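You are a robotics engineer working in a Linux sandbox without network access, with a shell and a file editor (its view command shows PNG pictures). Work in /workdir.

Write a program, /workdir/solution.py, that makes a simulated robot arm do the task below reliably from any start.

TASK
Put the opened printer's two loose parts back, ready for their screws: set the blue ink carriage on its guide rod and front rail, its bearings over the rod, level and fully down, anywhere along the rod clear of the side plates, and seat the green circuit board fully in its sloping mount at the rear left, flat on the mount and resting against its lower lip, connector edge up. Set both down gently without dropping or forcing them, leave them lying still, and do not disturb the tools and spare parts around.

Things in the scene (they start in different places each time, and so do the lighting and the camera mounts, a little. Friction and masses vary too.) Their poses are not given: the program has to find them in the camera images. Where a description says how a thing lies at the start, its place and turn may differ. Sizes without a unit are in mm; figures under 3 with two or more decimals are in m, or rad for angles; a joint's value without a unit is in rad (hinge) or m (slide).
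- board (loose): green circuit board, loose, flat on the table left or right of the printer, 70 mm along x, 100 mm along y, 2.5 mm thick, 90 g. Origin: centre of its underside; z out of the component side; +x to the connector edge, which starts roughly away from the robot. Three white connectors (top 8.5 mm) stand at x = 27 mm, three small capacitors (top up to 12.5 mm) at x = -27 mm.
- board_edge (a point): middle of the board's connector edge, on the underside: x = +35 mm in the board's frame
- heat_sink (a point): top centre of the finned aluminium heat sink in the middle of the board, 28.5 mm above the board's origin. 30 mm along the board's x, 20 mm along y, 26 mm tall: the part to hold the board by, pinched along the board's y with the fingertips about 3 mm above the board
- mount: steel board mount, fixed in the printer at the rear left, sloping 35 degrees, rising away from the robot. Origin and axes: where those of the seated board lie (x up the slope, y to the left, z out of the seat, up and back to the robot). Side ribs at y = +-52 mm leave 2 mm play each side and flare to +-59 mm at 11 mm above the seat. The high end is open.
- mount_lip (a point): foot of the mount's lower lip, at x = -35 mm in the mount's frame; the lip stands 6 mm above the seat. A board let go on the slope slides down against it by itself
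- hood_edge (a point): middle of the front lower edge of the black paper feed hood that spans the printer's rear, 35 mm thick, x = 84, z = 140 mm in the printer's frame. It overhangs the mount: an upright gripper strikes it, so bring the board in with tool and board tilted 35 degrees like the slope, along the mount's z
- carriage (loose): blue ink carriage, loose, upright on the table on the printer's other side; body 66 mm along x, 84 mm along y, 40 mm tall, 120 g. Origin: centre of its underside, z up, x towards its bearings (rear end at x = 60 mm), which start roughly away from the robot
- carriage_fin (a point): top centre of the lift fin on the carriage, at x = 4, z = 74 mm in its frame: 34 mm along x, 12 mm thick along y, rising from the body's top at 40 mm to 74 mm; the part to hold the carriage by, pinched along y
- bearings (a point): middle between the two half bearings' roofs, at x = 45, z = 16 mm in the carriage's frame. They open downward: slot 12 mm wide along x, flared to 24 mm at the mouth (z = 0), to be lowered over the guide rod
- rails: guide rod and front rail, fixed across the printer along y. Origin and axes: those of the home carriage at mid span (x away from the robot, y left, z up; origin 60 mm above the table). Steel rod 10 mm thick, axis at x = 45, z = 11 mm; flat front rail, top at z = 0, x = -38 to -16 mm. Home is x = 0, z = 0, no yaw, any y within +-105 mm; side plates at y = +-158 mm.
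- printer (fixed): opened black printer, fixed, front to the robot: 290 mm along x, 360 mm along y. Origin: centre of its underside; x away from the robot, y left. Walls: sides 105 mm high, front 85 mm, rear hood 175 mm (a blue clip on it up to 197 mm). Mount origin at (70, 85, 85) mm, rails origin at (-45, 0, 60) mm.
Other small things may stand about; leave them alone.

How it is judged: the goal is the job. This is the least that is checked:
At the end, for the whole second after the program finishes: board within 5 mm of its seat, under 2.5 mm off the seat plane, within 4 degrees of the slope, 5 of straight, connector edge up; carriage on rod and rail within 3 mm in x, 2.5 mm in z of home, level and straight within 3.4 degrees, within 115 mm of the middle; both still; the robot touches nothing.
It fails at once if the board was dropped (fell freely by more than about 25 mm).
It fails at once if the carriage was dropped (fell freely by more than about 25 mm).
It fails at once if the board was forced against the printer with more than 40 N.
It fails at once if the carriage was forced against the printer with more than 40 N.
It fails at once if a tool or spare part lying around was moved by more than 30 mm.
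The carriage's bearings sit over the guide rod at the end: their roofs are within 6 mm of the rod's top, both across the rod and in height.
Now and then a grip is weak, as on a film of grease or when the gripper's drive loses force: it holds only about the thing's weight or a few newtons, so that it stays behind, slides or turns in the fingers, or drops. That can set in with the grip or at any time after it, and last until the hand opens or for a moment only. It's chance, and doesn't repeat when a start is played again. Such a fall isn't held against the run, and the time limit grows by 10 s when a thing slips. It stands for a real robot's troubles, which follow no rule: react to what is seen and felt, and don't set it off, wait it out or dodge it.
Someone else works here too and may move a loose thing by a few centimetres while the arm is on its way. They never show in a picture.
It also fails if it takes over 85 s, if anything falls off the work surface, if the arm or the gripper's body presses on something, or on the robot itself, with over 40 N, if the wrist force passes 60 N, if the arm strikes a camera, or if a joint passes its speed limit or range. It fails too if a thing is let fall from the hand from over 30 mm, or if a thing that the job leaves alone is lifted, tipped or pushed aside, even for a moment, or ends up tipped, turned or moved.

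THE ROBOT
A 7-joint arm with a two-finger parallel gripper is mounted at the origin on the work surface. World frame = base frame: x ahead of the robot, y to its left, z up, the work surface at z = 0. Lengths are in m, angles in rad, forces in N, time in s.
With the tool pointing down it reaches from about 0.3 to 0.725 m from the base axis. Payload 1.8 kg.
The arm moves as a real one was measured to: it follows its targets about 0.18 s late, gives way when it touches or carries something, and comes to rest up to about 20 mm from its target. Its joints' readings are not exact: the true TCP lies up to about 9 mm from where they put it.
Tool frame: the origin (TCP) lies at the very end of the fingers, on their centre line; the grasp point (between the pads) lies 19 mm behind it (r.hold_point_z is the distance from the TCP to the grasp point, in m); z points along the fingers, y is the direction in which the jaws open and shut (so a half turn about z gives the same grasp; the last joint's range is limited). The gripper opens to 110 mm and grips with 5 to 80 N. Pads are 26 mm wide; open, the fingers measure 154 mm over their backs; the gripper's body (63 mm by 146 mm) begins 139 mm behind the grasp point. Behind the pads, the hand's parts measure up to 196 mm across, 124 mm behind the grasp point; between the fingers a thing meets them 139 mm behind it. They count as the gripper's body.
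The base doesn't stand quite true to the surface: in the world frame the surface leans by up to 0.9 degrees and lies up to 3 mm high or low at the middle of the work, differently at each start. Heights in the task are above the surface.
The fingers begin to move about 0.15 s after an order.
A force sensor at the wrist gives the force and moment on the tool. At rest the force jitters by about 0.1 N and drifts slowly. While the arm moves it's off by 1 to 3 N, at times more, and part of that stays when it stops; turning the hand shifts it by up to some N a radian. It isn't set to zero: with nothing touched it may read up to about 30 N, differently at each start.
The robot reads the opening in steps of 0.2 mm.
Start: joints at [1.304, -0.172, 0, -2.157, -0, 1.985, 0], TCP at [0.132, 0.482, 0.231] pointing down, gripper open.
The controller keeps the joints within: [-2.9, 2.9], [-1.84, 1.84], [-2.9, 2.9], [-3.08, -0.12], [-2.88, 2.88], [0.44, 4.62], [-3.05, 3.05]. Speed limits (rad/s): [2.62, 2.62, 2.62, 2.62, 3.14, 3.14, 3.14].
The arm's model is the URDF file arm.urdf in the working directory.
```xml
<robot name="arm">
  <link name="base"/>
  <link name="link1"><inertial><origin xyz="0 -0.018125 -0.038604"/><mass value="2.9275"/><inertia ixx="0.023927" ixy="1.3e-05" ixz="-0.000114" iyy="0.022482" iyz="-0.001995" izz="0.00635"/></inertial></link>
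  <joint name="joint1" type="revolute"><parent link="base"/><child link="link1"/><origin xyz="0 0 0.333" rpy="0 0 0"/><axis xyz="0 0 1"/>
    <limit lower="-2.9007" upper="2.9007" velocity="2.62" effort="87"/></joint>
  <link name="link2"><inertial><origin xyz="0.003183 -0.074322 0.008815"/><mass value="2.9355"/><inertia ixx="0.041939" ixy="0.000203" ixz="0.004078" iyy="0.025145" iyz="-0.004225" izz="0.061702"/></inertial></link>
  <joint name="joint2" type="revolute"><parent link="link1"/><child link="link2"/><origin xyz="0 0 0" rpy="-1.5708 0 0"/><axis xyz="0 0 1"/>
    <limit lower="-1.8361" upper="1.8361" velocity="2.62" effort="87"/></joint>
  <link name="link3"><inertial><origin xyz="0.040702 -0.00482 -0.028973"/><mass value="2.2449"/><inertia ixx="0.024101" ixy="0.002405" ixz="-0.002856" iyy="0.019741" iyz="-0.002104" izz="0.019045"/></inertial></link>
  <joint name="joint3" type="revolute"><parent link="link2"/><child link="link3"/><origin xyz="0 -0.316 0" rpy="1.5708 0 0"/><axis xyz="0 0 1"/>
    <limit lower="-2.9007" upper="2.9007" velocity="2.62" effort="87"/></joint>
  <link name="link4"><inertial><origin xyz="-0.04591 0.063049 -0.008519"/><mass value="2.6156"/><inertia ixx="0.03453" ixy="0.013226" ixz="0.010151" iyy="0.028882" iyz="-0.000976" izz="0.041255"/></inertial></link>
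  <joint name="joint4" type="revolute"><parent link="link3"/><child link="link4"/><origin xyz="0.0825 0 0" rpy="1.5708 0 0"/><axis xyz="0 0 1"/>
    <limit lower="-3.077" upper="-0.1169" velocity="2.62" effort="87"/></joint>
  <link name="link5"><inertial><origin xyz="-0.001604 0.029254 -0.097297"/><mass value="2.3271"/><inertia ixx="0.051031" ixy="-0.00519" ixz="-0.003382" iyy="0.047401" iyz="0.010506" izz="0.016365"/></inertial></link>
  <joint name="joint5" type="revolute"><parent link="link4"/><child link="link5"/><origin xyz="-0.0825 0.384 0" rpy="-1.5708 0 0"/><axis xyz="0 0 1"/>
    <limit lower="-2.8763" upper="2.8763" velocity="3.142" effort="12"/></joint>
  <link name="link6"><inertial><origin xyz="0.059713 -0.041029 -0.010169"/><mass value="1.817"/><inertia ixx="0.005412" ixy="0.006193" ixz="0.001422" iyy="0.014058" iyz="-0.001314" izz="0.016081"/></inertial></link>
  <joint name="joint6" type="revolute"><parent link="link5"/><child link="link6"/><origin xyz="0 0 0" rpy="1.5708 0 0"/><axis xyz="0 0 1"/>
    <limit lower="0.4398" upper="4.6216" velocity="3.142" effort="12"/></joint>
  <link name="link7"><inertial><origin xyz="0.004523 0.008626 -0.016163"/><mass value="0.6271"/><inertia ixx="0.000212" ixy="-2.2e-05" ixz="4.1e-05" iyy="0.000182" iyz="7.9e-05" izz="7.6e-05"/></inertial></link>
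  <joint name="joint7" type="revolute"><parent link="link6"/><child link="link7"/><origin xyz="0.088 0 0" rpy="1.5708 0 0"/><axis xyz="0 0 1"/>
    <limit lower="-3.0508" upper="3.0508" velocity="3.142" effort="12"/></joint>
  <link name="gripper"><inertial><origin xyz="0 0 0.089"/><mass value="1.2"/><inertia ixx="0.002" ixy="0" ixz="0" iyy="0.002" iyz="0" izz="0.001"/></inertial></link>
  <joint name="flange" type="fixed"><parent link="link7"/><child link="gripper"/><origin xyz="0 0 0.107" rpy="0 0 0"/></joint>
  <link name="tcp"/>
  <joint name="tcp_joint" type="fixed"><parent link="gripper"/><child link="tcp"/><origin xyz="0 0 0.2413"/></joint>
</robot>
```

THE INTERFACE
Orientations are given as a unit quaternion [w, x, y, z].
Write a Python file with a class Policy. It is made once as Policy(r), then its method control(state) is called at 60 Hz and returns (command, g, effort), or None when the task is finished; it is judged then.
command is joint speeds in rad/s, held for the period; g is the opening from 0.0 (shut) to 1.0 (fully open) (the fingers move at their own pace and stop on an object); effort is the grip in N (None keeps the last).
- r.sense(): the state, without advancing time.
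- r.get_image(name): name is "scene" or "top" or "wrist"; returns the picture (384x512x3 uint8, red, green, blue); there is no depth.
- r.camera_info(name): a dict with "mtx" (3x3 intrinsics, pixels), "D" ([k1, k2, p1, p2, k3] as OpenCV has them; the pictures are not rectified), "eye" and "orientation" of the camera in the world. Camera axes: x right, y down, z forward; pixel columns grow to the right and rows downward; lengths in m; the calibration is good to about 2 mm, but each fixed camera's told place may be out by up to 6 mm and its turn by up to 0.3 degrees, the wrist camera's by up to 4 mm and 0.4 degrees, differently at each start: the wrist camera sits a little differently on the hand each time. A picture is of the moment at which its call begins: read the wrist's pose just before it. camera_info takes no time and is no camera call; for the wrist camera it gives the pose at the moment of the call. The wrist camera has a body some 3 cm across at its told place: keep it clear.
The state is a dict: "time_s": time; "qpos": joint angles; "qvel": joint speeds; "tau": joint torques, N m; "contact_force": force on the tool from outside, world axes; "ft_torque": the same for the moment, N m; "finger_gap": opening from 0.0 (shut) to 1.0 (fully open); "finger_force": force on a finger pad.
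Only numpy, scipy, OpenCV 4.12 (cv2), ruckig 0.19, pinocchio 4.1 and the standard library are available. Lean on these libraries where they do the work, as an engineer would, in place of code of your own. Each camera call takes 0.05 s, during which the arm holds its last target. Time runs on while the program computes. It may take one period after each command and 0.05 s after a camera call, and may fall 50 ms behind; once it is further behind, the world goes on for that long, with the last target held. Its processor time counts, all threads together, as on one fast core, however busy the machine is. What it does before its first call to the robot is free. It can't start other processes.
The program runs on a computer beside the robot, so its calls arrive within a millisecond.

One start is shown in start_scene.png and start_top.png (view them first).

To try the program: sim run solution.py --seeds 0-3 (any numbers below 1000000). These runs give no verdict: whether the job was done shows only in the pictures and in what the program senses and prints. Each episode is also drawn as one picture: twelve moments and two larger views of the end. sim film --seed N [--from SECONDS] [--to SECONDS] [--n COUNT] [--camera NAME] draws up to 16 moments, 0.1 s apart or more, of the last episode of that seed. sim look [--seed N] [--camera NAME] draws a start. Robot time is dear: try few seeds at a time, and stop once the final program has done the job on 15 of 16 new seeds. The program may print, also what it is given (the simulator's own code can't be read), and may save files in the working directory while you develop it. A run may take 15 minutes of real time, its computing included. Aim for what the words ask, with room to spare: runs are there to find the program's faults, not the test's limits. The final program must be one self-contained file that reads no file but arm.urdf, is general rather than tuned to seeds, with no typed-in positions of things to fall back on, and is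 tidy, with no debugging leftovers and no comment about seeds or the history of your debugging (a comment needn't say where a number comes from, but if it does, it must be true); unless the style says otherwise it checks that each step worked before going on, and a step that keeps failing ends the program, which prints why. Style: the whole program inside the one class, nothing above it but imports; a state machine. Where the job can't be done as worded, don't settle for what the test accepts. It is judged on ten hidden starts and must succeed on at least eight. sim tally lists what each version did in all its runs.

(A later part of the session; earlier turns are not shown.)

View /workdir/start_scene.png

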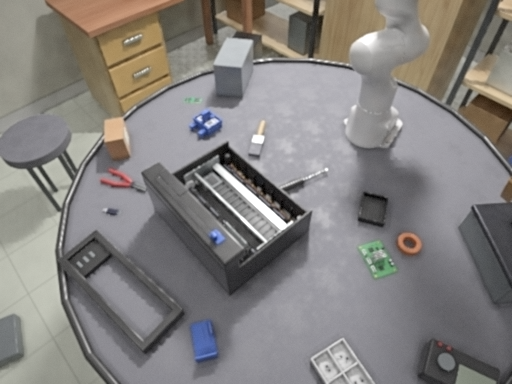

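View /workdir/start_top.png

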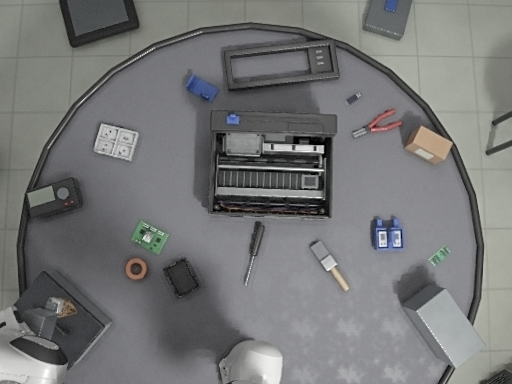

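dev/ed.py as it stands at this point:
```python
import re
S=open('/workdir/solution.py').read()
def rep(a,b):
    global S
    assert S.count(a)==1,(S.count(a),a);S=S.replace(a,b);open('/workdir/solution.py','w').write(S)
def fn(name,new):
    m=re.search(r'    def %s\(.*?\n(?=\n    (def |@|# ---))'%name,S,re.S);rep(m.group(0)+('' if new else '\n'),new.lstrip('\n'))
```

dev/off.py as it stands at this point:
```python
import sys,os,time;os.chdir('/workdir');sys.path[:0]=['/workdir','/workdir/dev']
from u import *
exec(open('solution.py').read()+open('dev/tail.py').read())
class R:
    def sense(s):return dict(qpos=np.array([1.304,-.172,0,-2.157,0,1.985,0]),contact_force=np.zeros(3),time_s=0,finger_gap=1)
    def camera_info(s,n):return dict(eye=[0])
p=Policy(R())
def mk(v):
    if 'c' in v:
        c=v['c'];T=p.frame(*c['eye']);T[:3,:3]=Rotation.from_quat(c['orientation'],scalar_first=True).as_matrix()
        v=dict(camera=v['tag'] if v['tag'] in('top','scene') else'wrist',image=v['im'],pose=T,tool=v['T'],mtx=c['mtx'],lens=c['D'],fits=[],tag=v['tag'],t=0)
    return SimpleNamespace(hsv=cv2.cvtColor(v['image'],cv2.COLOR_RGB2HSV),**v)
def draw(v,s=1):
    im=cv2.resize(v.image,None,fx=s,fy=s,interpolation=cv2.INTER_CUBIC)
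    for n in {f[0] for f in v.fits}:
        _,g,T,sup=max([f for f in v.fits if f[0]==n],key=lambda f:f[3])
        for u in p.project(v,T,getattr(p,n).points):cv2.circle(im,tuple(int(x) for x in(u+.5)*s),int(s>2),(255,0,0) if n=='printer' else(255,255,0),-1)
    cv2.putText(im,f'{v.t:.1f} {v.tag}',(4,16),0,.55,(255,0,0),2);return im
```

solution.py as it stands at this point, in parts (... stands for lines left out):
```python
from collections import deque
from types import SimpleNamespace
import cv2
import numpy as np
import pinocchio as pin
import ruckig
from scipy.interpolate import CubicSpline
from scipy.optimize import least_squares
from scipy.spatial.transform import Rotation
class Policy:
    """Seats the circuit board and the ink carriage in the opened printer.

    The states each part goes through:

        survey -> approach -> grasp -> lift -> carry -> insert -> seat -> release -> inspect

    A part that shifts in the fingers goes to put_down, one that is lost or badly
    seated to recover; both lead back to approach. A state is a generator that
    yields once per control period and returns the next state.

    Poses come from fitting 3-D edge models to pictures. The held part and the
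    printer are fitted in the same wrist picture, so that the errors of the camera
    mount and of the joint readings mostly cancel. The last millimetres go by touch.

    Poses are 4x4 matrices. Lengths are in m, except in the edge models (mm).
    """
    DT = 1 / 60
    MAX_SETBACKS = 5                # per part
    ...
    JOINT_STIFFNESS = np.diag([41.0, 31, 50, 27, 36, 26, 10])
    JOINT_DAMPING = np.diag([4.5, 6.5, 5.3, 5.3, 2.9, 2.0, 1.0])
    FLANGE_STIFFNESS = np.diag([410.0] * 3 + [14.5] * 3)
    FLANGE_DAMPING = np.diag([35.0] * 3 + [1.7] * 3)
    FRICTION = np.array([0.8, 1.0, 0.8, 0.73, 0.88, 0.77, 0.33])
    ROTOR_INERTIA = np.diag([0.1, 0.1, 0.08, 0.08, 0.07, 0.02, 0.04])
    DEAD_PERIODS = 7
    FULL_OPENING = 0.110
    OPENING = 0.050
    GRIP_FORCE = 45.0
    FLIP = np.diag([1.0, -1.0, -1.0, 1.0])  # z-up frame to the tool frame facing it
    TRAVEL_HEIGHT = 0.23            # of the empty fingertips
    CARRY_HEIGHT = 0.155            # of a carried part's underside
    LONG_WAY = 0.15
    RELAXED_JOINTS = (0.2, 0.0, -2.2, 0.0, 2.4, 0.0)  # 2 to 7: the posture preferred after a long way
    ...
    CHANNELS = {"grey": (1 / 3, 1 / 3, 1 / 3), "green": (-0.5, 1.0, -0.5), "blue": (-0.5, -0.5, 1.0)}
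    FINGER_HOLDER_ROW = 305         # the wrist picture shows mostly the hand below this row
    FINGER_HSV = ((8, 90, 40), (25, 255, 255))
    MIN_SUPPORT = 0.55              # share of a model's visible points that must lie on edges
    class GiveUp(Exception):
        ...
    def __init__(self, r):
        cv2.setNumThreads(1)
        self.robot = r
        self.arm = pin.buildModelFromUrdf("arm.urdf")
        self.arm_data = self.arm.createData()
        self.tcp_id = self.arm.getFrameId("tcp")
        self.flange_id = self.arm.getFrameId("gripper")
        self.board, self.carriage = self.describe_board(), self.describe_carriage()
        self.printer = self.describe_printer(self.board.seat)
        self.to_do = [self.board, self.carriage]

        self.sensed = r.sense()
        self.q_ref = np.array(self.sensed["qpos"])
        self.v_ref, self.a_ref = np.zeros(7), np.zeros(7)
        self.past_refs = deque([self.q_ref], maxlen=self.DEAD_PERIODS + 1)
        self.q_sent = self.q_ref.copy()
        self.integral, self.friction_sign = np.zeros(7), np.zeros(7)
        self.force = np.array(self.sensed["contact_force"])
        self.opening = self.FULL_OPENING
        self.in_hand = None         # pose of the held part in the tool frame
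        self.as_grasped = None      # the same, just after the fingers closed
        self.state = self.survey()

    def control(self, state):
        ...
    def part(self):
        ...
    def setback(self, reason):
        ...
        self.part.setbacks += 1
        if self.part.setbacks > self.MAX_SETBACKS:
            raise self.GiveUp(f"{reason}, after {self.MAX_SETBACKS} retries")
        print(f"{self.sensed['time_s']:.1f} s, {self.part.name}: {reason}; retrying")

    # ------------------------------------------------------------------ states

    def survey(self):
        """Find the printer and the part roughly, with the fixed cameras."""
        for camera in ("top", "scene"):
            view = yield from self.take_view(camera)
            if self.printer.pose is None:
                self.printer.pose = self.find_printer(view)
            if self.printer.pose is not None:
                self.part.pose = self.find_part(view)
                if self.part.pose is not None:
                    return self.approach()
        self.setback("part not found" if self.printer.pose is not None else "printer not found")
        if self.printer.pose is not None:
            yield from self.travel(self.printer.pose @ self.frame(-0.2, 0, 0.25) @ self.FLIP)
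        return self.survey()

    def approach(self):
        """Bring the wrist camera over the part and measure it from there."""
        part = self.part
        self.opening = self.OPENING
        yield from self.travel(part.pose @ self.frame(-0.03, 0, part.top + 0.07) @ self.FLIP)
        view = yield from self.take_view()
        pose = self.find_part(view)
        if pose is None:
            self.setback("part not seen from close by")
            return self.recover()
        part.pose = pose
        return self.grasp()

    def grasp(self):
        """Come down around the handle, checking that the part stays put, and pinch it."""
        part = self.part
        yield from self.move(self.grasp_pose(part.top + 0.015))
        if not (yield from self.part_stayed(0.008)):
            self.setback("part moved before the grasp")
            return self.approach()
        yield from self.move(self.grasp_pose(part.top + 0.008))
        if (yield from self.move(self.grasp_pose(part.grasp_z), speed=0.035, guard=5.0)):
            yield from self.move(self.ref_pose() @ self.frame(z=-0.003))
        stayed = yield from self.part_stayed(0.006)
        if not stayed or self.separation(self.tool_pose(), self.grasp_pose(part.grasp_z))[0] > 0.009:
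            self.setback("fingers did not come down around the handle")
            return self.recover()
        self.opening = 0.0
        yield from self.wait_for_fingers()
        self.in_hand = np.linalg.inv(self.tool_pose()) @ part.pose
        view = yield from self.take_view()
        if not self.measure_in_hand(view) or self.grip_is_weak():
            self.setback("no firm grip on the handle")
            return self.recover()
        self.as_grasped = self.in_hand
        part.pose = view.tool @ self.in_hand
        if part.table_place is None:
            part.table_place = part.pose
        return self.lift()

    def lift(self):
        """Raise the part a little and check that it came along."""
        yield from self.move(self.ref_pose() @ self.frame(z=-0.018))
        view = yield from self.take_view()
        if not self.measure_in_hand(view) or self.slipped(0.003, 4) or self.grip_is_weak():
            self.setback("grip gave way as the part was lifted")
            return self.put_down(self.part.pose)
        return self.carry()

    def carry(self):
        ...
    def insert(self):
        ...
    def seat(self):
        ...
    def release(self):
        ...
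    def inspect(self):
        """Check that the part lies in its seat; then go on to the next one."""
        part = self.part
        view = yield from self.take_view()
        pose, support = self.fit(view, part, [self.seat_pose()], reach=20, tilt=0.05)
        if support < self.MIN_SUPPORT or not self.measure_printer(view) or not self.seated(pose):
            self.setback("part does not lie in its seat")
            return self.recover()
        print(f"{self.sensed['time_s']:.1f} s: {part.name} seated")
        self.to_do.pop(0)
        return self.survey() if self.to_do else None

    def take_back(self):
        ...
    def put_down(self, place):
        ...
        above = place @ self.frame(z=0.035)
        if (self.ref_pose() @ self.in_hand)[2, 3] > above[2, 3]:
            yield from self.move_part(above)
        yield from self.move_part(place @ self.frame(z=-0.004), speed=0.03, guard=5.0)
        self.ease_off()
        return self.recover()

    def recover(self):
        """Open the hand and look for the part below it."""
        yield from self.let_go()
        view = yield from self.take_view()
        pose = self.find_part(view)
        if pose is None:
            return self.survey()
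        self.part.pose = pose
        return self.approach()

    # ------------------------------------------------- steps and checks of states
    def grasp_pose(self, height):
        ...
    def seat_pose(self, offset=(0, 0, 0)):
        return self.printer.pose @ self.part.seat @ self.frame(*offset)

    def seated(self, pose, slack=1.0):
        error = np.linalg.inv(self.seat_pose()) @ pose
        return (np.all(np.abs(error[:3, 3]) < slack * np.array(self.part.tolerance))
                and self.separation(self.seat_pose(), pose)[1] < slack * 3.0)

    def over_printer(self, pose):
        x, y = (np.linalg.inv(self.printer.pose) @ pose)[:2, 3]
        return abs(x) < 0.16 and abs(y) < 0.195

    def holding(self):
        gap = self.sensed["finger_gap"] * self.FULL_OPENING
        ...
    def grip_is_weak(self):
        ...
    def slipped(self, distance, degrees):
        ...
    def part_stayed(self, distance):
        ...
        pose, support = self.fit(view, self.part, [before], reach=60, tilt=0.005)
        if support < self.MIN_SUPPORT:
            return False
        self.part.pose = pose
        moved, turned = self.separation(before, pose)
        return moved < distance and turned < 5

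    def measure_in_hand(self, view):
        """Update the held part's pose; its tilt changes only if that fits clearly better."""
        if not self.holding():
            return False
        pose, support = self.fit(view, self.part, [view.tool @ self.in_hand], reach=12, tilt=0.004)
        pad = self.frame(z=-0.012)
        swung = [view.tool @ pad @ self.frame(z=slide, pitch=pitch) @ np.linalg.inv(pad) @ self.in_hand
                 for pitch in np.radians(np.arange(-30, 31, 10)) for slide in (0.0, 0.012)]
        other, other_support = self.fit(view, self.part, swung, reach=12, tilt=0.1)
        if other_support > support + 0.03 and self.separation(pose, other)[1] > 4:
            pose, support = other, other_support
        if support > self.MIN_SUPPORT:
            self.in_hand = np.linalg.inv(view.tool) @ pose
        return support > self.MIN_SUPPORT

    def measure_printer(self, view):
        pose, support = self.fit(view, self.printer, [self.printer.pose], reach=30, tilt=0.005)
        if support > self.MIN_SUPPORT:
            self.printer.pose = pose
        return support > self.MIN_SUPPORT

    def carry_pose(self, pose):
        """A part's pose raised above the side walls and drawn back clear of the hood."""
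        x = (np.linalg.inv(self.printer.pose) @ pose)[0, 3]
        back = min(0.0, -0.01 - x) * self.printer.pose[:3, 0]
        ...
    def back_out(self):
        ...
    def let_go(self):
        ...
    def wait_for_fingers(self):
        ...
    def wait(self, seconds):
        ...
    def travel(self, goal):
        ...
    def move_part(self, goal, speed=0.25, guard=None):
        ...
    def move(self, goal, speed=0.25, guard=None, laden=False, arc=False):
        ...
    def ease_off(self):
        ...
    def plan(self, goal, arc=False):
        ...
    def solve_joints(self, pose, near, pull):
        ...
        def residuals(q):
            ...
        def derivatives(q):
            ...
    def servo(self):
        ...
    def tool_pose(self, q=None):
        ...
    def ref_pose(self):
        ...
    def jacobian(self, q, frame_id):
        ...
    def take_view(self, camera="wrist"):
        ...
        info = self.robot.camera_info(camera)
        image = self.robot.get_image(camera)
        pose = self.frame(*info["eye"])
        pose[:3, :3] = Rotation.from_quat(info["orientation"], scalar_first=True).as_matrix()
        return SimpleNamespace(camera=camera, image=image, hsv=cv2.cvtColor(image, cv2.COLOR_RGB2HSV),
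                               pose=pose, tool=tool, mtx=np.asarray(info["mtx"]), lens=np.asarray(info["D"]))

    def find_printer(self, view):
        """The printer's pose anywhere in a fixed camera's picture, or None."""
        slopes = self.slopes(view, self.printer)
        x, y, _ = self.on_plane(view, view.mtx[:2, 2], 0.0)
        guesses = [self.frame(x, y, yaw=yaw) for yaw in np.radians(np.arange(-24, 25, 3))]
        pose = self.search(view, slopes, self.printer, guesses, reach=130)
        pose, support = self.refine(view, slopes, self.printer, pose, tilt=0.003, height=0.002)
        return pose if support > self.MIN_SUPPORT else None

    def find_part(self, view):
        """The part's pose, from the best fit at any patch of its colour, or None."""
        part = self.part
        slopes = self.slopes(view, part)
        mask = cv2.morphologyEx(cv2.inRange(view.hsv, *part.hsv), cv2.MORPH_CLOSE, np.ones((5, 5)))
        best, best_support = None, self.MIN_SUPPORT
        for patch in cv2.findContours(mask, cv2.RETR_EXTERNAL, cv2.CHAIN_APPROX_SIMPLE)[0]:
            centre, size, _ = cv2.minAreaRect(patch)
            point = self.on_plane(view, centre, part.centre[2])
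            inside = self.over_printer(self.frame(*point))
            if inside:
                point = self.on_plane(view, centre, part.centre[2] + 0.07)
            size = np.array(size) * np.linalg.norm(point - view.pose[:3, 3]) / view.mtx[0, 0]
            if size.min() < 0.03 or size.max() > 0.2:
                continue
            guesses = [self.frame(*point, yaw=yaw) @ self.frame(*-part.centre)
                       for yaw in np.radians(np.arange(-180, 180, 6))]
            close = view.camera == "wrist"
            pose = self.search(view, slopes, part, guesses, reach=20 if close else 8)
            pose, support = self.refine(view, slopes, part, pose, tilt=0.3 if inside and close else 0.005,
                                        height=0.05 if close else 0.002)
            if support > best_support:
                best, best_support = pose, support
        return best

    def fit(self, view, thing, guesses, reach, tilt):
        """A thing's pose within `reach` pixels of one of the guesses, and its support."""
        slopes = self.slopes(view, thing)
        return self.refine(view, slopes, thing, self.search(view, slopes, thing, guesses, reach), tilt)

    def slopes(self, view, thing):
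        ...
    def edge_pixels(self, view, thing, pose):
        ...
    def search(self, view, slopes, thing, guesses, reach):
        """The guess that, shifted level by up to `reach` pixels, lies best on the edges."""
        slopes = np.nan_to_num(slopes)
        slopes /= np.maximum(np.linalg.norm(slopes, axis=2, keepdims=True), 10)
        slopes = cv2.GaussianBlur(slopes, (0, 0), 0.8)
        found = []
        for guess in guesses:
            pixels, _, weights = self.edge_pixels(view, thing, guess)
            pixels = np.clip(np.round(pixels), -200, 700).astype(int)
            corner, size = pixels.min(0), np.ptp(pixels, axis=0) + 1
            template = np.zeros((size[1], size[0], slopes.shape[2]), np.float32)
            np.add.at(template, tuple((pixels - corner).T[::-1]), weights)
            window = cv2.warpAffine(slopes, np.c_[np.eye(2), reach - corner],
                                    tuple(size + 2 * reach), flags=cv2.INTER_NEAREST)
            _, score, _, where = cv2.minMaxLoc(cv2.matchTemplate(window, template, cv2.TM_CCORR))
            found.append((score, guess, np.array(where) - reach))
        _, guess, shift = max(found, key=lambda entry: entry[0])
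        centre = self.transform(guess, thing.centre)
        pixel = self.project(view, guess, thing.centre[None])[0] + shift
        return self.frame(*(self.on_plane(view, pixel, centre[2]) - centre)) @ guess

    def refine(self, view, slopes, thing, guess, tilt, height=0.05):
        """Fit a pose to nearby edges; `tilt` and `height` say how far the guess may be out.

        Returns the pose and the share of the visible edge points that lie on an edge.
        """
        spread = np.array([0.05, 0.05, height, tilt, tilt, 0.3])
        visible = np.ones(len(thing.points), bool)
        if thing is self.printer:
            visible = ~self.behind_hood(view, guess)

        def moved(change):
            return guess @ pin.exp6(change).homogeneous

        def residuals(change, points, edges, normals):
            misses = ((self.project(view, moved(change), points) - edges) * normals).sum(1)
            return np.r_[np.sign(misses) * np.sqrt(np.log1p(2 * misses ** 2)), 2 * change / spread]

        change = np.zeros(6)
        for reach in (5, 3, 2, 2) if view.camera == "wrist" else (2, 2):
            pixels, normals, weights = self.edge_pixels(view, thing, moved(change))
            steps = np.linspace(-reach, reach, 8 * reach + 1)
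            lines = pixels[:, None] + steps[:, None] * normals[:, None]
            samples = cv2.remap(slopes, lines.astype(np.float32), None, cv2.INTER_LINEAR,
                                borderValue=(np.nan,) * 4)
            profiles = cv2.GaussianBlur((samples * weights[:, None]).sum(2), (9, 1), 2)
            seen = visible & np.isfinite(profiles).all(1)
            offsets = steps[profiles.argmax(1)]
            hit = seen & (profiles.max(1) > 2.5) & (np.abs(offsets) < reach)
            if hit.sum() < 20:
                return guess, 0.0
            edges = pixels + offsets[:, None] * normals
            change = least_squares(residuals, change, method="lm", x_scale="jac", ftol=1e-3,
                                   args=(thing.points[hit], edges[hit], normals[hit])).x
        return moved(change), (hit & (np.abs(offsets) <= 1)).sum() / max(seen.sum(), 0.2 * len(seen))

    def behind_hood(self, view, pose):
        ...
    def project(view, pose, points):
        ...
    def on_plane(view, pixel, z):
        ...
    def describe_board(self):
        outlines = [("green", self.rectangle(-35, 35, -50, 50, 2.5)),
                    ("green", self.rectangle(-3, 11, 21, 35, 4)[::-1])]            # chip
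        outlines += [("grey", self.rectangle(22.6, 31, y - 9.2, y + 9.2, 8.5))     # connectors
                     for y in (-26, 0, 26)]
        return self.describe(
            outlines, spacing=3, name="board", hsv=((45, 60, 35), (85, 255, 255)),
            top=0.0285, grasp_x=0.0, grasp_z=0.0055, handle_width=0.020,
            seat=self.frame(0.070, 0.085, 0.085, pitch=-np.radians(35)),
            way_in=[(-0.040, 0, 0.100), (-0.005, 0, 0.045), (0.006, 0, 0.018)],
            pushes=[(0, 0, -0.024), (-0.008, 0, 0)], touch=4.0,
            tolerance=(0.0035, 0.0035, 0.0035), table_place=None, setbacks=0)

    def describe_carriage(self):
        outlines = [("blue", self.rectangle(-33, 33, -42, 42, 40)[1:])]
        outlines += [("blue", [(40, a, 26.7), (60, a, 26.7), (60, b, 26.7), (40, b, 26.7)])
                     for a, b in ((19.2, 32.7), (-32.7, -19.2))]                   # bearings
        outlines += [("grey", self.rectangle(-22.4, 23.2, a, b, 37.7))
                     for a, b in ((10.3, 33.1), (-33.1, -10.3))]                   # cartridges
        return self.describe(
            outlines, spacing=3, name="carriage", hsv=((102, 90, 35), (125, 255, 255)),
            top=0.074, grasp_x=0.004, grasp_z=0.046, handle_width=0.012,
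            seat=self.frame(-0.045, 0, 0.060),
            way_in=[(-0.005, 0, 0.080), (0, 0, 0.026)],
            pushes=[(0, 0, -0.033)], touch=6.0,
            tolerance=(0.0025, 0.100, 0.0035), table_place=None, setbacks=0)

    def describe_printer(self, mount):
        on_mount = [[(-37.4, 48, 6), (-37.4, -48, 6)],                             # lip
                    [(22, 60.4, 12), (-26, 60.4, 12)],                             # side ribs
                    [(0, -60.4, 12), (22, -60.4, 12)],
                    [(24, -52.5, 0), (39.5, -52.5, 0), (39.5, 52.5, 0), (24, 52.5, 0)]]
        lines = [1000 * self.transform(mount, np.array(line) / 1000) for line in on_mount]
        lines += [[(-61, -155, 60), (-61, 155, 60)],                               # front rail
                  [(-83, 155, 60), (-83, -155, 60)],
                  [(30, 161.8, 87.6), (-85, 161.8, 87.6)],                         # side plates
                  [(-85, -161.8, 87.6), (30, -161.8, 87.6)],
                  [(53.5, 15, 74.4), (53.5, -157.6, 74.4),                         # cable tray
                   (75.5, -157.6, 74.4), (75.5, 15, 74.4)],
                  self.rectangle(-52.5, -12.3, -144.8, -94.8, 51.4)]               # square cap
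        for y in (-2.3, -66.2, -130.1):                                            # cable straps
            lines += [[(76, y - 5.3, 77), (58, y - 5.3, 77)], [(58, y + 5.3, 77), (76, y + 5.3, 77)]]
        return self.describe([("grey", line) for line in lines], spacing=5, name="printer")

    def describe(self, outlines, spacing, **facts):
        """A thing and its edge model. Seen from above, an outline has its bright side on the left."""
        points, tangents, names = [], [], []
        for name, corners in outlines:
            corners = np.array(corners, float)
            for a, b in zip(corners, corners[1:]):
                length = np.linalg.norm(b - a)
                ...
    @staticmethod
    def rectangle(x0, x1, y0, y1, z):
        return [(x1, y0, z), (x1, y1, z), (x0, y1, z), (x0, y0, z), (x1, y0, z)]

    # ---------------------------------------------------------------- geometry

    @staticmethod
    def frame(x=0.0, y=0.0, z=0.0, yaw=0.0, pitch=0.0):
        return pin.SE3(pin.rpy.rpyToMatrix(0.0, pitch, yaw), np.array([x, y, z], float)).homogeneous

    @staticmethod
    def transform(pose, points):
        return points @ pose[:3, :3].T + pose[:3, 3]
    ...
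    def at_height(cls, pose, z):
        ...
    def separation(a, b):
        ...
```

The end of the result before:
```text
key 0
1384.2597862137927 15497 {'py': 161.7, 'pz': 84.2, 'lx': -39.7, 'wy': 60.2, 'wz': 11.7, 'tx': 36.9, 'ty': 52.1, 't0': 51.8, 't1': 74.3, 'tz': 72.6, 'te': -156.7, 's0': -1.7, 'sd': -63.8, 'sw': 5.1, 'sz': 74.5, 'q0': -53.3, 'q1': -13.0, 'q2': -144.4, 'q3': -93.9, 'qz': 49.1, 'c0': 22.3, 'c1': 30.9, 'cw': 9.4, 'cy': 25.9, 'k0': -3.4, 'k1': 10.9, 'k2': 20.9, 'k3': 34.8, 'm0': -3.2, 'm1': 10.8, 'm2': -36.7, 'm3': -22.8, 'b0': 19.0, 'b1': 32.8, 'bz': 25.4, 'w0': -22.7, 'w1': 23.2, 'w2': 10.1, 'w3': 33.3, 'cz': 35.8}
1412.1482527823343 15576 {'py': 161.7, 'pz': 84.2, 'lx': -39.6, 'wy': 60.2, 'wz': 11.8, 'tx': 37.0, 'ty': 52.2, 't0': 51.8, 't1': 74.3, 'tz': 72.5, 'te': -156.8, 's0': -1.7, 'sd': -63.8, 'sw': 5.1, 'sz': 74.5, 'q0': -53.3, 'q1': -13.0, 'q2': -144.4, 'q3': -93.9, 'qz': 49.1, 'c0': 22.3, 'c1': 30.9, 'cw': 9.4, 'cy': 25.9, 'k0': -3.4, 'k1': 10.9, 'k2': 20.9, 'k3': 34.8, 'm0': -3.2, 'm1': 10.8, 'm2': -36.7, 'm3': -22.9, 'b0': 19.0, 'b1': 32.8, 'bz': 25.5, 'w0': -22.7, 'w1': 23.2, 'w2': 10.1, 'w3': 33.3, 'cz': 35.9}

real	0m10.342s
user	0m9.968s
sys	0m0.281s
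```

```bash
cd /workdir/dev; python3 - <<'E'
from ed import *
fn('describe_printer','''
    def describe_printer(self, mount):
        on_mount = [[(-39.6, 48, 6), (-39.6, -48, 6)],                             # lip
                    [(22, 60.2, 11.8), (-26, 60.2, 11.8)],                         # side ribs
                    [(0, -60.2, 11.8), (22, -60.2, 11.8)],
                    [(24, -52.2, 0), (37, -52.2, 0), (37, 52.2, 0), (24, 52.2, 0)]]
        lines = [1000 * self.transform(mount, np.array(line) / 1000) for line in on_mount]
        lines += [[(-61, -155, 60), (-61, 155, 60)],                               # front rail
                  [(-83, 155, 60), (-83, -155, 60)],
                  [(30, 161.7, 84.2), (-85, 161.7, 84.2)],                         # side plates
                  [(-85, -161.7, 84.2), (30, -161.7, 84.2)],
                  [(51.8, 15, 72.5), (51.8, -156.8, 72.5),                         # cable tray
                   (74.3, -156.8, 72.5), (74.3, 15, 72.5)],
                  self.rectangle(-53.3, -13, -144.4, -93.9, 49.1)]                 # square cap
        for y in (-1.7, -65.5, -129.3):                                            # cable straps
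            lines += [[(73, y - 5.1, 74.5), (55, y - 5.1, 74.5)],
                      [(55, y + 5.1, 74.5), (73, y + 5.1, 74.5)]]
        return self.describe([("grey", line) for line in lines], spacing=5, name="printer")
''')
rep('''        outlines = [("green", self.rectangle(-35, 35, -50, 50, 2.5)),
                    ("green", self.rectangle(-3, 11, 21, 35, 4)[::-1])]            # chip
''','''        outlines = [("green", self.rectangle(-35, 35, -50, 50, 2.5))]
        outlines += [("green", self.rectangle(-3.2, 10.8, y - 7, y + 7, 4)[::-1])  # chips
                     for y in (-29.8, 27.9)]
''')
rep("22.6, 31, y - 9.2, y + 9.2","22.3, 31, y - 9.4, y + 9.4")
rep("(40, a, 26.7), (60, a, 26.7), (60, b, 26.7), (40, b, 26.7)","(40, a, 25.5), (60, a, 25.5), (60, b, 25.5), (40, b, 25.5)")
rep("(19.2, 32.7), (-32.7, -19.2)","(19.0, 32.8), (-32.8, -19.0)");rep("-22.4, 23.2, a, b, 37.7","-22.7, 23.2, a, b, 35.9");rep("(10.3, 33.1), (-33.1, -10.3)","(10.1, 33.3), (-33.3, -10.1)")
rep("(0.006, 0, 0.018)","(0.004, 0, 0.016)");rep("(0, 0, -0.024), (-0.008, 0, 0)","(0, 0, -0.024), (-0.009, 0, 0)");rep("(-0.005, 0, 0.045)","(-0.006, 0, 0.045)")
rep("(0.0035, 0.0035, 0.0035)","(0.003, 0.0035, 0.004)");rep("(0, 0, -0.033)","(0, 0, -0.034)")
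fn('measure_in_hand','''
    def measure_in_hand(self, view):
        """Update the held part's pose. Its tilt is hard to see, so it changes only after a shift."""
        if not self.holding():
            return False
        part, expected = self.part, view.tool @ self.in_hand
        pose, support = self.fit(view, part, [expected], reach=12, tilt=0.004)
        shift = self.project(view, pose, part.points) - self.project(view, expected, part.points)
        shifted = self.as_grasped is not None and np.linalg.norm(shift, axis=1).mean() > 1.5
        if shifted or support < self.MIN_SUPPORT:
            pad = self.frame(z=-0.012)
            swung = [view.tool @ pad @ self.frame(z=slide, pitch=pitch) @ np.linalg.inv(pad) @ self.in_hand
                     for pitch in np.radians(np.arange(-30, 31, 10)) for slide in (0.0, 0.012)]
            other, other_support = self.fit(view, part, swung, reach=12, tilt=0.1, tries=3)
            if other_support > support + 0.05:
                pose, support = other, other_support
        if support > self.MIN_SUPPORT:
            self.in_hand = np.linalg.inv(view.tool) @ pose
        return support > self.MIN_SUPPORT
''')
rep("        self.in_hand = np.linalg.inv(self.tool_pose()) @ part.pose\n","        self.in_hand, self.as_grasped = np.linalg.inv(self.tool_pose()) @ part.pose, None\n")
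fn('fit','''
    def fit(self, view, thing, guesses, reach, tilt, tries=1):
        """A thing's pose within `reach` pixels of one of the guesses, and its support."""
        slopes = self.slopes(view, thing)
        candidates = self.search(view, slopes, thing, guesses, reach)[:tries]
        return max((self.refine(view, slopes, thing, pose, tilt) for pose in candidates),
                   key=lambda result: result[1])
''')
fn('find_printer','''
    def find_printer(self, view):
        """The printer's pose anywhere in the top camera's picture, or None."""
        x, y, _ = self.on_plane(view, view.mtx[:2, 2], 0.0)
        guesses = [self.frame(x, y, yaw=yaw) for yaw in np.radians(np.arange(-24, 25, 3))]
        pose, support = self.fit(view, self.printer, guesses, reach=130, tilt=0.003, tries=2)
        return pose if support > self.MIN_SUPPORT else None
''')
fn('find_part','''
    def find_part(self, view):
        """The part's pose, from the best fit at any patch of its colour, or None."""
        part, close = self.part, view.camera == "wrist"
        mask = cv2.morphologyEx(cv2.inRange(view.hsv, *part.hsv), cv2.MORPH_CLOSE, np.ones((5, 5)))
        best, best_support = None, self.SURE_SUPPORT if close else self.MIN_SUPPORT
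        for patch in cv2.findContours(mask, cv2.RETR_EXTERNAL, cv2.CHAIN_APPROX_SIMPLE)[0]:
            centre, size, _ = cv2.minAreaRect(patch)
            point = self.on_plane(view, centre, part.centre[2] + 0.07)
            in_printer = self.over_printer(point)
            if not in_printer:
                point = self.on_plane(view, centre, part.centre[2])
            size = np.array(size) * np.linalg.norm(point - view.pose[:3, 3]) / view.mtx[0, 0]
            if size.min() < 0.04 or size.max() > 0.2:
                continue
            turns = [(yaw, 0, 0) for yaw in range(-180, 180, 6)]
            if in_printer:
                turns += [(yaw, pitch, roll) for yaw in range(-40, 41, 8) for pitch, roll in self.LEANS]
            guesses = [self.frame(*point, *np.radians(turn)) @ self.frame(*-part.centre) for turn in turns]
            pose, support = self.fit(view, part, guesses, reach=20 if close else 8, tilt=0.005)
            if close and (in_printer or support < 0.9):
                pose, support = self.fit(view, part, guesses, reach=20, tilt=0.3, tries=6)
            if support > best_support:
                best, best_support = pose, support
        return best
''')
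rep("edges\n\n    class","edges\n    SURE_SUPPORT = 0.72             # the same, for a part that is about to be grasped\n    LEANS = ((-35, 0), (-18, 0), (18, 0), (0, -20), (0, 20))  # pitch, roll of a part in the printer\n\n    class")
rep('''        """The guess that, shifted level by up to `reach` pixels, lies best on the edges."""''','''        """The guesses, each shifted level by up to `reach` pixels onto the edges, best first."""''')
rep('''            found.append((score, guess, np.array(where) - reach))
        _, guess, shift = max(found, key=lambda entry: entry[0])
        centre = self.transform(guess, thing.centre)
        pixel = self.project(view, guess, thing.centre[None])[0] + shift
        return self.frame(*(self.on_plane(view, pixel, centre[2]) - centre)) @ guess
''','''            centre = self.transform(guess, thing.centre)
            pixel = self.project(view, guess, thing.centre[None])[0] + where - reach
            found.append((score, self.frame(*(self.on_plane(view, pixel, centre[2]) - centre)) @ guess))
        return [pose for _, pose in sorted(found, key=lambda entry: -entry[0])]
''')
rep("guess, tilt, height=0.05):","guess, tilt):");rep("`tilt` and `height` say how far the guess may be out.","`tilt` says how far the guess's tilt may be out.")
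rep("        spread = np.array([0.05, 0.05, height, tilt, tilt, 0.3])\n",'        close = view.camera == "wrist"\n        spread = np.array([0.05, 0.05, 0.05 if close else 0.002, tilt, tilt, 0.3])\n')
rep('(5, 3, 2, 2) if view.camera == "wrist" else','(5, 3, 2, 2) if close else')
rep("yaw=0.0, pitch=0.0):","yaw=0.0, pitch=0.0, roll=0.0):");rep("rpyToMatrix(0.0,","rpyToMatrix(roll,")
fn('over_printer','''
    def over_printer(self, point):
        x, y, _ = self.transform(np.linalg.inv(self.printer.pose), point)
        return abs(x) < 0.145 and abs(y) < 0.180

    def hood_in_the_way(self):
        """Whether the fingers would meet the hood on their way down to the part's handle."""
        sweep = np.array([(x, y, -back) for x in (-0.018, 0.018) for y in (-0.04, 0.04)
                          for back in np.arange(0, 0.2, 0.01)])
        tool = np.linalg.inv(self.printer.pose) @ self.grasp_pose(self.part.grasp_z)
        x, y, z = self.transform(tool, sweep).T
        return np.any((x > 0.084) & (np.abs(y) < 0.185) & (z > 0.140) & (z < 0.175))
''')
fn('survey','''
    def survey(self):
        """Find the printer and the part roughly, with the fixed cameras."""
        view = yield from self.take_view("top")
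        if self.printer.pose is None:
            self.printer.pose = self.find_printer(view)
        if self.printer.pose is None:
            self.setback("printer not found")
            return self.survey()
        self.part.pose = self.find_part(view)
        if self.part.pose is None:
            self.part.pose = self.find_part((yield from self.take_view("scene")))
        if self.part.pose is not None:
            return self.approach()
        self.setback("part not found lying handle up")
        lookout = self.frame(-0.07, 0, 0.25, pitch=-0.3 * (self.part.setbacks % 2))
        yield from self.travel(self.printer.pose @ lookout @ self.FLIP)
        return self.look_below()

    def look_below(self):
        """Look for the part from where the hand is."""
        self.part.pose = self.find_part((yield from self.take_view()))
        return self.survey() if self.part.pose is None else self.approach()
''')
fn('approach','''
    def approach(self):
        """Bring the wrist camera over the part and measure it from there."""
        part = self.part
        if self.hood_in_the_way():
            self.setback("the hood is in the way of the handle")
            return self.look_below()
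        self.opening = self.OPENING
        yield from self.travel(part.pose @ self.frame(-0.03, 0, part.top + 0.07) @ self.FLIP)
        part.pose = self.find_part((yield from self.take_view()))
        if part.pose is None or self.hood_in_the_way():
            self.setback("no handle within reach seen from close by")
            return self.survey()
        return self.grasp()
''')
fn('recover','''
    def recover(self):
        """Open the hand and draw it back, to start again."""
        yield from self.let_go()
        return self.look_below()
''')
rep('''lie in its seat")
            return self.recover()''','''lie in its seat")
            return self.look_below()''')
rep('''    A part that shifts in the fingers goes to put_down, one that is lost or badly
    seated to recover; both lead back to approach. A state is a generator that
    yields once per control period and returns the next state.
''','''    When a check fails, the way back to approach is entered at the fitting point:

        take_back -> put_down -> recover -> look_below -> (survey)

    A state is a generator that yields once per control period and returns the next state.
''')
E
cat > replay.py <<'E'
from off import *
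for k in sys.argv[1:]:
    print(k);p.printer.pose=None
    for v in load('r'+k)[1]:
        v=mk(v);n,st=v.tag.split();F={f[0]:f[2] for f in v.fits[::-1]};v.fits=[];p.to_do=[getattr(p,n)];p.sensed=dict(time_s=v.t,finger_gap=p.part.handle_width/.11,finger_force=0)
        if p.printer.pose is None:p.printer.pose=p.find_printer(v)
        if st in('survey','approach','recover','look_below'):p.find_part(v)
        if st=='grasp':p.in_hand=np.linalg.inv(v.tool)@p.fit(v,p.part,[F[n]],12,.004)[0];p.as_grasped=p.in_hand
        if st in('insert','seat'):
            Base.measure_in_hand(p,v);Base.measure_printer(p,v);print('    ',st,six(np.linalg.inv(p.as_grasped)@p.in_hand),p.sup(v,n),p.sup(v,'printer'),six(np.linalg.inv(p.seat_pose())@v.tool@p.in_hand) if st=='seat' else'')
        if st=='inspect':
            T,s=p.fit(v,p.part,[p.seat_pose()],20,.05);Base.measure_printer(p,v);print('   INSPECT',n,six(np.linalg.inv(p.seat_pose())@T),round(s,2),p.sup(v,'printer'));p.find_part(v)
E
OMP_NUM_THREADS=1 python3 replay.py 311335 323834 319785 362632 295714 349233
```

```text
key 0
311335
  0.0 find top [386.8, 363.1, -0.0, -0.0, 0.0, 11.6] [0.93] cpu 0.10
  2.8 find wrist [381.8, 392.4, 4.4, 0.0, -0.0, 11.6] [0.95] cpu 0.25
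     insert [0.5, 0.1, 0.8, 0.0, 0.0, 0.1] [0.97] [0.86] 
     insert [0.4, 0.1, 0.5, 0.0, 0.0, 0.1] [1.0] [0.84] 
     insert [-0.0, 0.0, 0.1, 0.0, 0.0, 0.3] [1.0] [0.96] 
     seat [-0.1, 0.0, -0.2, 0.0, -0.0, 0.3] [0.96] [0.92] [-0.8, 0.8, 1.2, 0.0, -0.3, 0.3]
   INSPECT board [-0.7, 0.7, 0.5, 1.1, -0.0, 0.3] 0.91 [0.77]
  18.4 find wrist [666.1, 179.6, 93.7, 1.6, -35.3, 5.0] [0.91, 0.91, 0.91, 0.91, 0.91, 0.91, 0.52, 0.43] cpu 1.07
  18.4 find top [337.4, -388.2, 0.3, -0.0, -0.0, -0.7] [0.69, 0.33] cpu 0.20
  23.9 find wrist [338.8, -391.6, -0.0, -0.0, 0.0, -2.1] [0.99] cpu 0.27
     insert [0.5, 0.1, 0.7, 0.0, 0.0, -0.2] [0.97] [0.92] 
     insert [0.6, 0.1, 0.6, 0.0, 0.0, -0.2] [0.94] [0.97] 
     seat [0.9, -0.0, 0.4, 0.0, -0.0, -0.0] [0.89] [0.88] [-2.0, 0.5, 1.1, -0.1, 3.9, -0.0]
   INSPECT carriage [-1.1, 1.0, -0.4, 0.8, 0.8, 0.1] 0.99 [0.97]
  38.7 find wrist [563.3, 78.9, 66.7, 1.0, -0.0, 4.4] [0.99, 0.99, 0.99, 0.99, 0.99, 0.99, 0.99, 0.99] cpu 1.07
323834
  0.0 find top None [] cpu 0.00
  3.8 find wrist [541.3, -307.4, 7.2, -0.0, 0.0, -14.5] [0.93] cpu 0.29
     insert [1.1, 0.1, 1.1, -0.0, 0.0, -0.2] [0.98] [0.83] 
     insert [0.9, -0.0, 1.1, -0.0, 0.1, 0.1] [0.98] [0.95] 
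     insert [0.1, -0.0, 0.3, -0.0, 0.1, 0.1] [0.83] [0.96] 
     seat [-0.2, -0.1, -1.1, -0.1, 0.1, 0.2] [0.86] [0.92] [-0.8, 0.5, -1.3, -0.1, -0.2, 0.1]
   INSPECT board [-0.2, 0.9, 2.4, 2.4, 2.6, 0.0] 0.86 [0.96]
  19.9 find wrist [657.0, 140.7, 93.0, 2.9, -31.1, -4.3] [0.86, 0.8, 0.8, 0.87, 0.87, 0.87, 0.46, 0.8] cpu 1.06
  20.0 find top [454.7, 329.6, 0.4, 0.0, -0.0, -10.1] [0.81, 0.33] cpu 0.21
  23.6 find wrist [469.2, 330.1, 5.2, -0.0, 0.0, -8.7] [1.0] cpu 0.27
     insert [0.2, 0.3, 0.6, -0.0, -0.0, -0.1] [0.83] [0.96] 
     insert [0.3, 0.3, 0.7, 0.0, -0.0, -0.1] [0.74] [0.94] 
     seat [0.1, 0.1, 0.2, -0.0, -0.0, 0.1] [0.74] [0.95] [-0.6, -0.0, -1.7, -0.1, -0.3, -0.0]
   INSPECT carriage [-0.1, -0.0, -1.1, -0.4, 0.7, 0.0] 0.99 [0.96]
  37.5 find wrist [538.4, 57.5, 65.4, -0.8, 1.3, -4.8] [0.99, 0.99, 0.99, 0.99, 0.99, 0.99, 0.99, 0.99] cpu 1.05
319785
  0.0 find top [420.8, 335.7, -0.1, 0.0, 0.0, -17.7] [0.91] cpu 0.10
  3.0 find wrist [432.1, 333.8, 8.2, 0.1, 0.0, -17.8] [0.95] cpu 0.29
  8.2 find wrist [431.4, 333.5, 6.3, 0.0, 0.0, -17.7] [0.94] cpu 0.32
  9.4 find wrist [432.2, 333.4, 7.9, 0.0, 0.0, -17.8] [0.96] cpu 0.28
     insert [0.4, 0.2, 0.7, 0.0, 0.0, 0.1] [0.99] [0.81] 
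     insert [0.3, 0.1, 0.6, 0.0, 0.0, 0.0] [0.99] [0.88] 
     insert [0.4, 0.2, 0.7, 0.0, 0.0, 0.1] [0.98] [0.87] 
     seat [0.3, 0.1, 0.3, 0.0, 0.0, 0.0] [0.97] [0.89] [-0.1, 0.6, 0.6, 0.0, -0.1, -0.1]
   INSPECT board [-0.2, 0.8, 0.6, 0.4, 0.2, -0.0] 0.94 [0.8]
  24.9 find wrist [646.3, 64.7, 92.3, 1.4, -34.9, -3.0] [0.94, 0.94, 0.94, 0.94, 0.94, 0.94, 0.54, 0.56] cpu 0.98
  26.4 find wrist [646.8, 64.5, 94.5, 2.5, -33.7, -3.1] [0.95, 0.96, 0.97, 0.96, 0.97, 0.64, 0.56] cpu 0.94
  32.0 find wrist None [0.66, 0.66, 0.58, 0.66, 0.32, 0.64, 0.57] cpu 1.05
  33.6 find wrist None [0.51, 0.6, 0.51, 0.46, 0.45, 0.6, 0.46] cpu 0.98
  33.8 find top [639.3, 64.7, 70.0, 0.5, -18.0, -1.6] [0.68] cpu 0.17
  33.9 find scene None [] cpu 0.00
  38.3 find top [639.4, 64.6, 70.0, 0.5, -18.0, -1.6] [0.68] cpu 0.17
  38.5 find scene None [] cpu 0.00
  38.7 find top [639.4, 64.7, 70.0, 0.5, -18.0, -1.6] [0.68] cpu 0.17
  38.8 find scene None [] cpu 0.00
362632
  0.0 find top [390.5, 459.8, 0.1, 0.0, 0.0, 10.1] [0.86] cpu 0.10
  2.8 find wrist [403.5, 465.1, 14.7, 0.0, 0.1, 9.5] [0.96] cpu 0.27
     insert [0.6, 0.1, 0.9, 0.0, 0.0, 0.1] [0.98] [0.76] 
     insert [0.4, 0.0, 0.8, 0.0, 0.0, 0.3] [0.88] [0.95] 
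     insert [-0.1, 0.1, 0.0, 0.0, 0.0, -0.0] [1.0] [1.0] 
     seat [0.3, 0.0, 0.4, 0.0, 0.0, -0.1] [0.9] [0.97] [-0.3, 0.6, 0.6, -0.1, -0.2, -0.1]
   INSPECT board [0.1, 0.6, -0.2, 0.4, 0.1, -0.1] 0.83 [0.85]
  17.9 find wrist [703.9, 149.2, 95.4, 0.9, -33.8, -1.3] [0.83, 0.82, 0.83, 0.85, 0.51, 0.84, 0.82, 0.57] cpu 0.94
  18.0 find top [539.4, -406.3, 0.4, -0.0, -0.0, 12.4] [0.65, 0.28] cpu 0.20
  23.4 find wrist [542.3, -411.3, 9.9, -0.0, 0.0, 11.8] [1.0] cpu 0.27
     insert [-0.2, -0.3, -0.1, 0.0, -0.0, -0.1] [0.84] [0.95] 
     insert [-0.2, -0.3, -0.2, 0.0, -0.0, -0.0] [0.82] [0.95] 
     seat [0.1, -0.4, -0.6, -0.0, -0.0, -0.1] [0.78] [0.97] [-0.0, -0.1, -2.0, -0.0, -0.4, -0.0]
   INSPECT carriage [0.5, -0.2, -1.4, -0.5, -0.2, -0.1] 0.98 [0.95]
  37.8 find wrist [592.2, 58.7, 70.7, -0.9, 0.2, -1.5] [0.98, 0.98, 0.98, 0.98, 0.99, 0.98, 0.98, 0.98] cpu 1.02
295714
  0.0 find top [586.6, 307.6, 0.1, 0.0, -0.0, -0.0] [0.9] cpu 0.10
  3.1 find wrist [594.9, 308.3, 12.7, 0.0, -0.0, 0.2] [0.97] cpu 0.26
     insert [0.4, 0.2, 0.9, -0.0, 0.0, -0.0] [0.87] [0.85] 
     insert [-0.2, 0.2, -0.0, 0.0, -0.0, -0.3] [1.0] [0.93] 
     insert [-0.2, 0.2, 0.2, -0.0, 0.0, -0.3] [0.98] [0.96] 
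     seat [0.1, 0.3, 0.6, 0.0, -0.0, -0.2] [0.91] [0.92] [0.3, 1.6, 2.1, -0.1, -0.2, -0.3]
   INSPECT board [0.1, 1.0, -0.3, 0.1, -1.9, 0.1] 0.89 [0.8]
  18.6 find wrist [670.0, 83.5, 95.0, 0.1, -37.6, -4.2] [0.89, 0.88, 0.89, 0.89, 0.88, 0.89, 0.51, 0.51] cpu 0.95
  20.0 find wrist [670.4, 83.4, 96.5, 0.6, -37.5, -4.5] [0.83, 0.85, 0.85, 0.85, 0.85, 0.57, 0.56] cpu 0.88
  20.2 find top [665.5, 81.3, 70.8, 19.9, -0.3, 0.8] [0.81] cpu 0.18
  20.3 find scene None [] cpu 0.00
  22.9 find top [667.4, 80.8, 70.1, -1.0, 18.0, -3.5] [0.78] cpu 0.18
  23.0 find scene None [] cpu 0.00
  23.3 find top [665.6, 81.4, 70.7, 20.0, -0.2, 0.7] [0.82] cpu 0.16
  23.4 find scene None [] cpu 0.00
  23.6 find top [667.2, 80.7, 70.2, -1.0, 18.0, -3.5] [0.79] cpu 0.17
  23.7 find scene None [] cpu 0.00
  24.0 find top [667.3, 80.7, 70.2, -1.1, 18.0, -3.8] [0.79] cpu 0.17
  24.1 find scene None [] cpu 0.00
349233
  0.0 find top [461.0, 358.9, -0.0, 0.0, 0.0, -1.0] [0.9] cpu 0.10
  2.9 find wrist [477.0, 377.0, 7.3, -0.0, 0.0, -0.7] [0.98] cpu 0.27
  8.1 find wrist [476.3, 378.2, 5.4, -0.0, 0.0, -1.0] [0.96] cpu 0.28
  9.3 find wrist [477.2, 377.9, 7.1, 0.0, 0.0, -1.0] [0.94] cpu 0.27
     insert [0.2, 0.3, -3.7, -0.0, 0.0, -0.2] [0.99, 1.0, 1.0, 1.0] [0.94] 
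     insert [0.2, 0.2, -4.1, -0.0, 0.1, -0.1] [0.99] [0.93] 
     insert [-0.0, 0.2, -4.1, -0.1, 0.1, -0.1] [0.98] [0.95] 
     seat [-0.1, 0.4, -4.5, -0.0, 0.1, -0.2] [0.96] [0.91] [-0.7, 1.2, 0.0, 0.0, 0.1, 0.2]
   INSPECT board [0.0, 0.9, -0.9, -0.2, -0.8, 0.3] 0.87 [0.92]
  24.8 find wrist [595.2, 105.4, 90.9, -0.3, -36.1, 3.6] [0.87, 0.87, 0.88, 0.88, 0.55, 0.41, 0.88, 0.5] cpu 0.91
  24.8 find top [414.8, -368.5, 0.3, -0.0, -0.0, -13.0] [0.72, 0.34] cpu 0.20
  29.5 find wrist [417.7, -373.7, 7.1, -0.0, -0.0, -12.4] [1.0] cpu 0.27
  34.8 find wrist [418.3, -372.6, 6.4, -0.0, -0.0, -12.6] [0.95] cpu 0.29
  36.0 find wrist [417.6, -373.8, 7.2, -0.0, 0.0, -12.6] [1.0] cpu 0.28
     insert [0.5, 0.2, 0.2, -0.0, -0.0, -0.2] [0.82] [0.88] 
     insert [0.7, 0.3, 0.4, -0.0, -0.0, -0.4] [0.84] [0.94] 
     seat [0.6, 0.4, 0.2, -0.0, -0.0, -0.1] [0.82] [0.95] [0.3, -0.1, -1.7, -0.0, -0.6, -0.0]
   INSPECT carriage [0.2, 0.1, -0.4, -0.1, 0.3, 0.0] 1.0 [0.93]
  50.3 find wrist [488.2, 5.4, 67.4, -0.9, 0.9, 2.9] [1.0, 1.0, 1.0, 1.0, 1.0, 1.0, 1.0, 1.0] cpu 1.16
```

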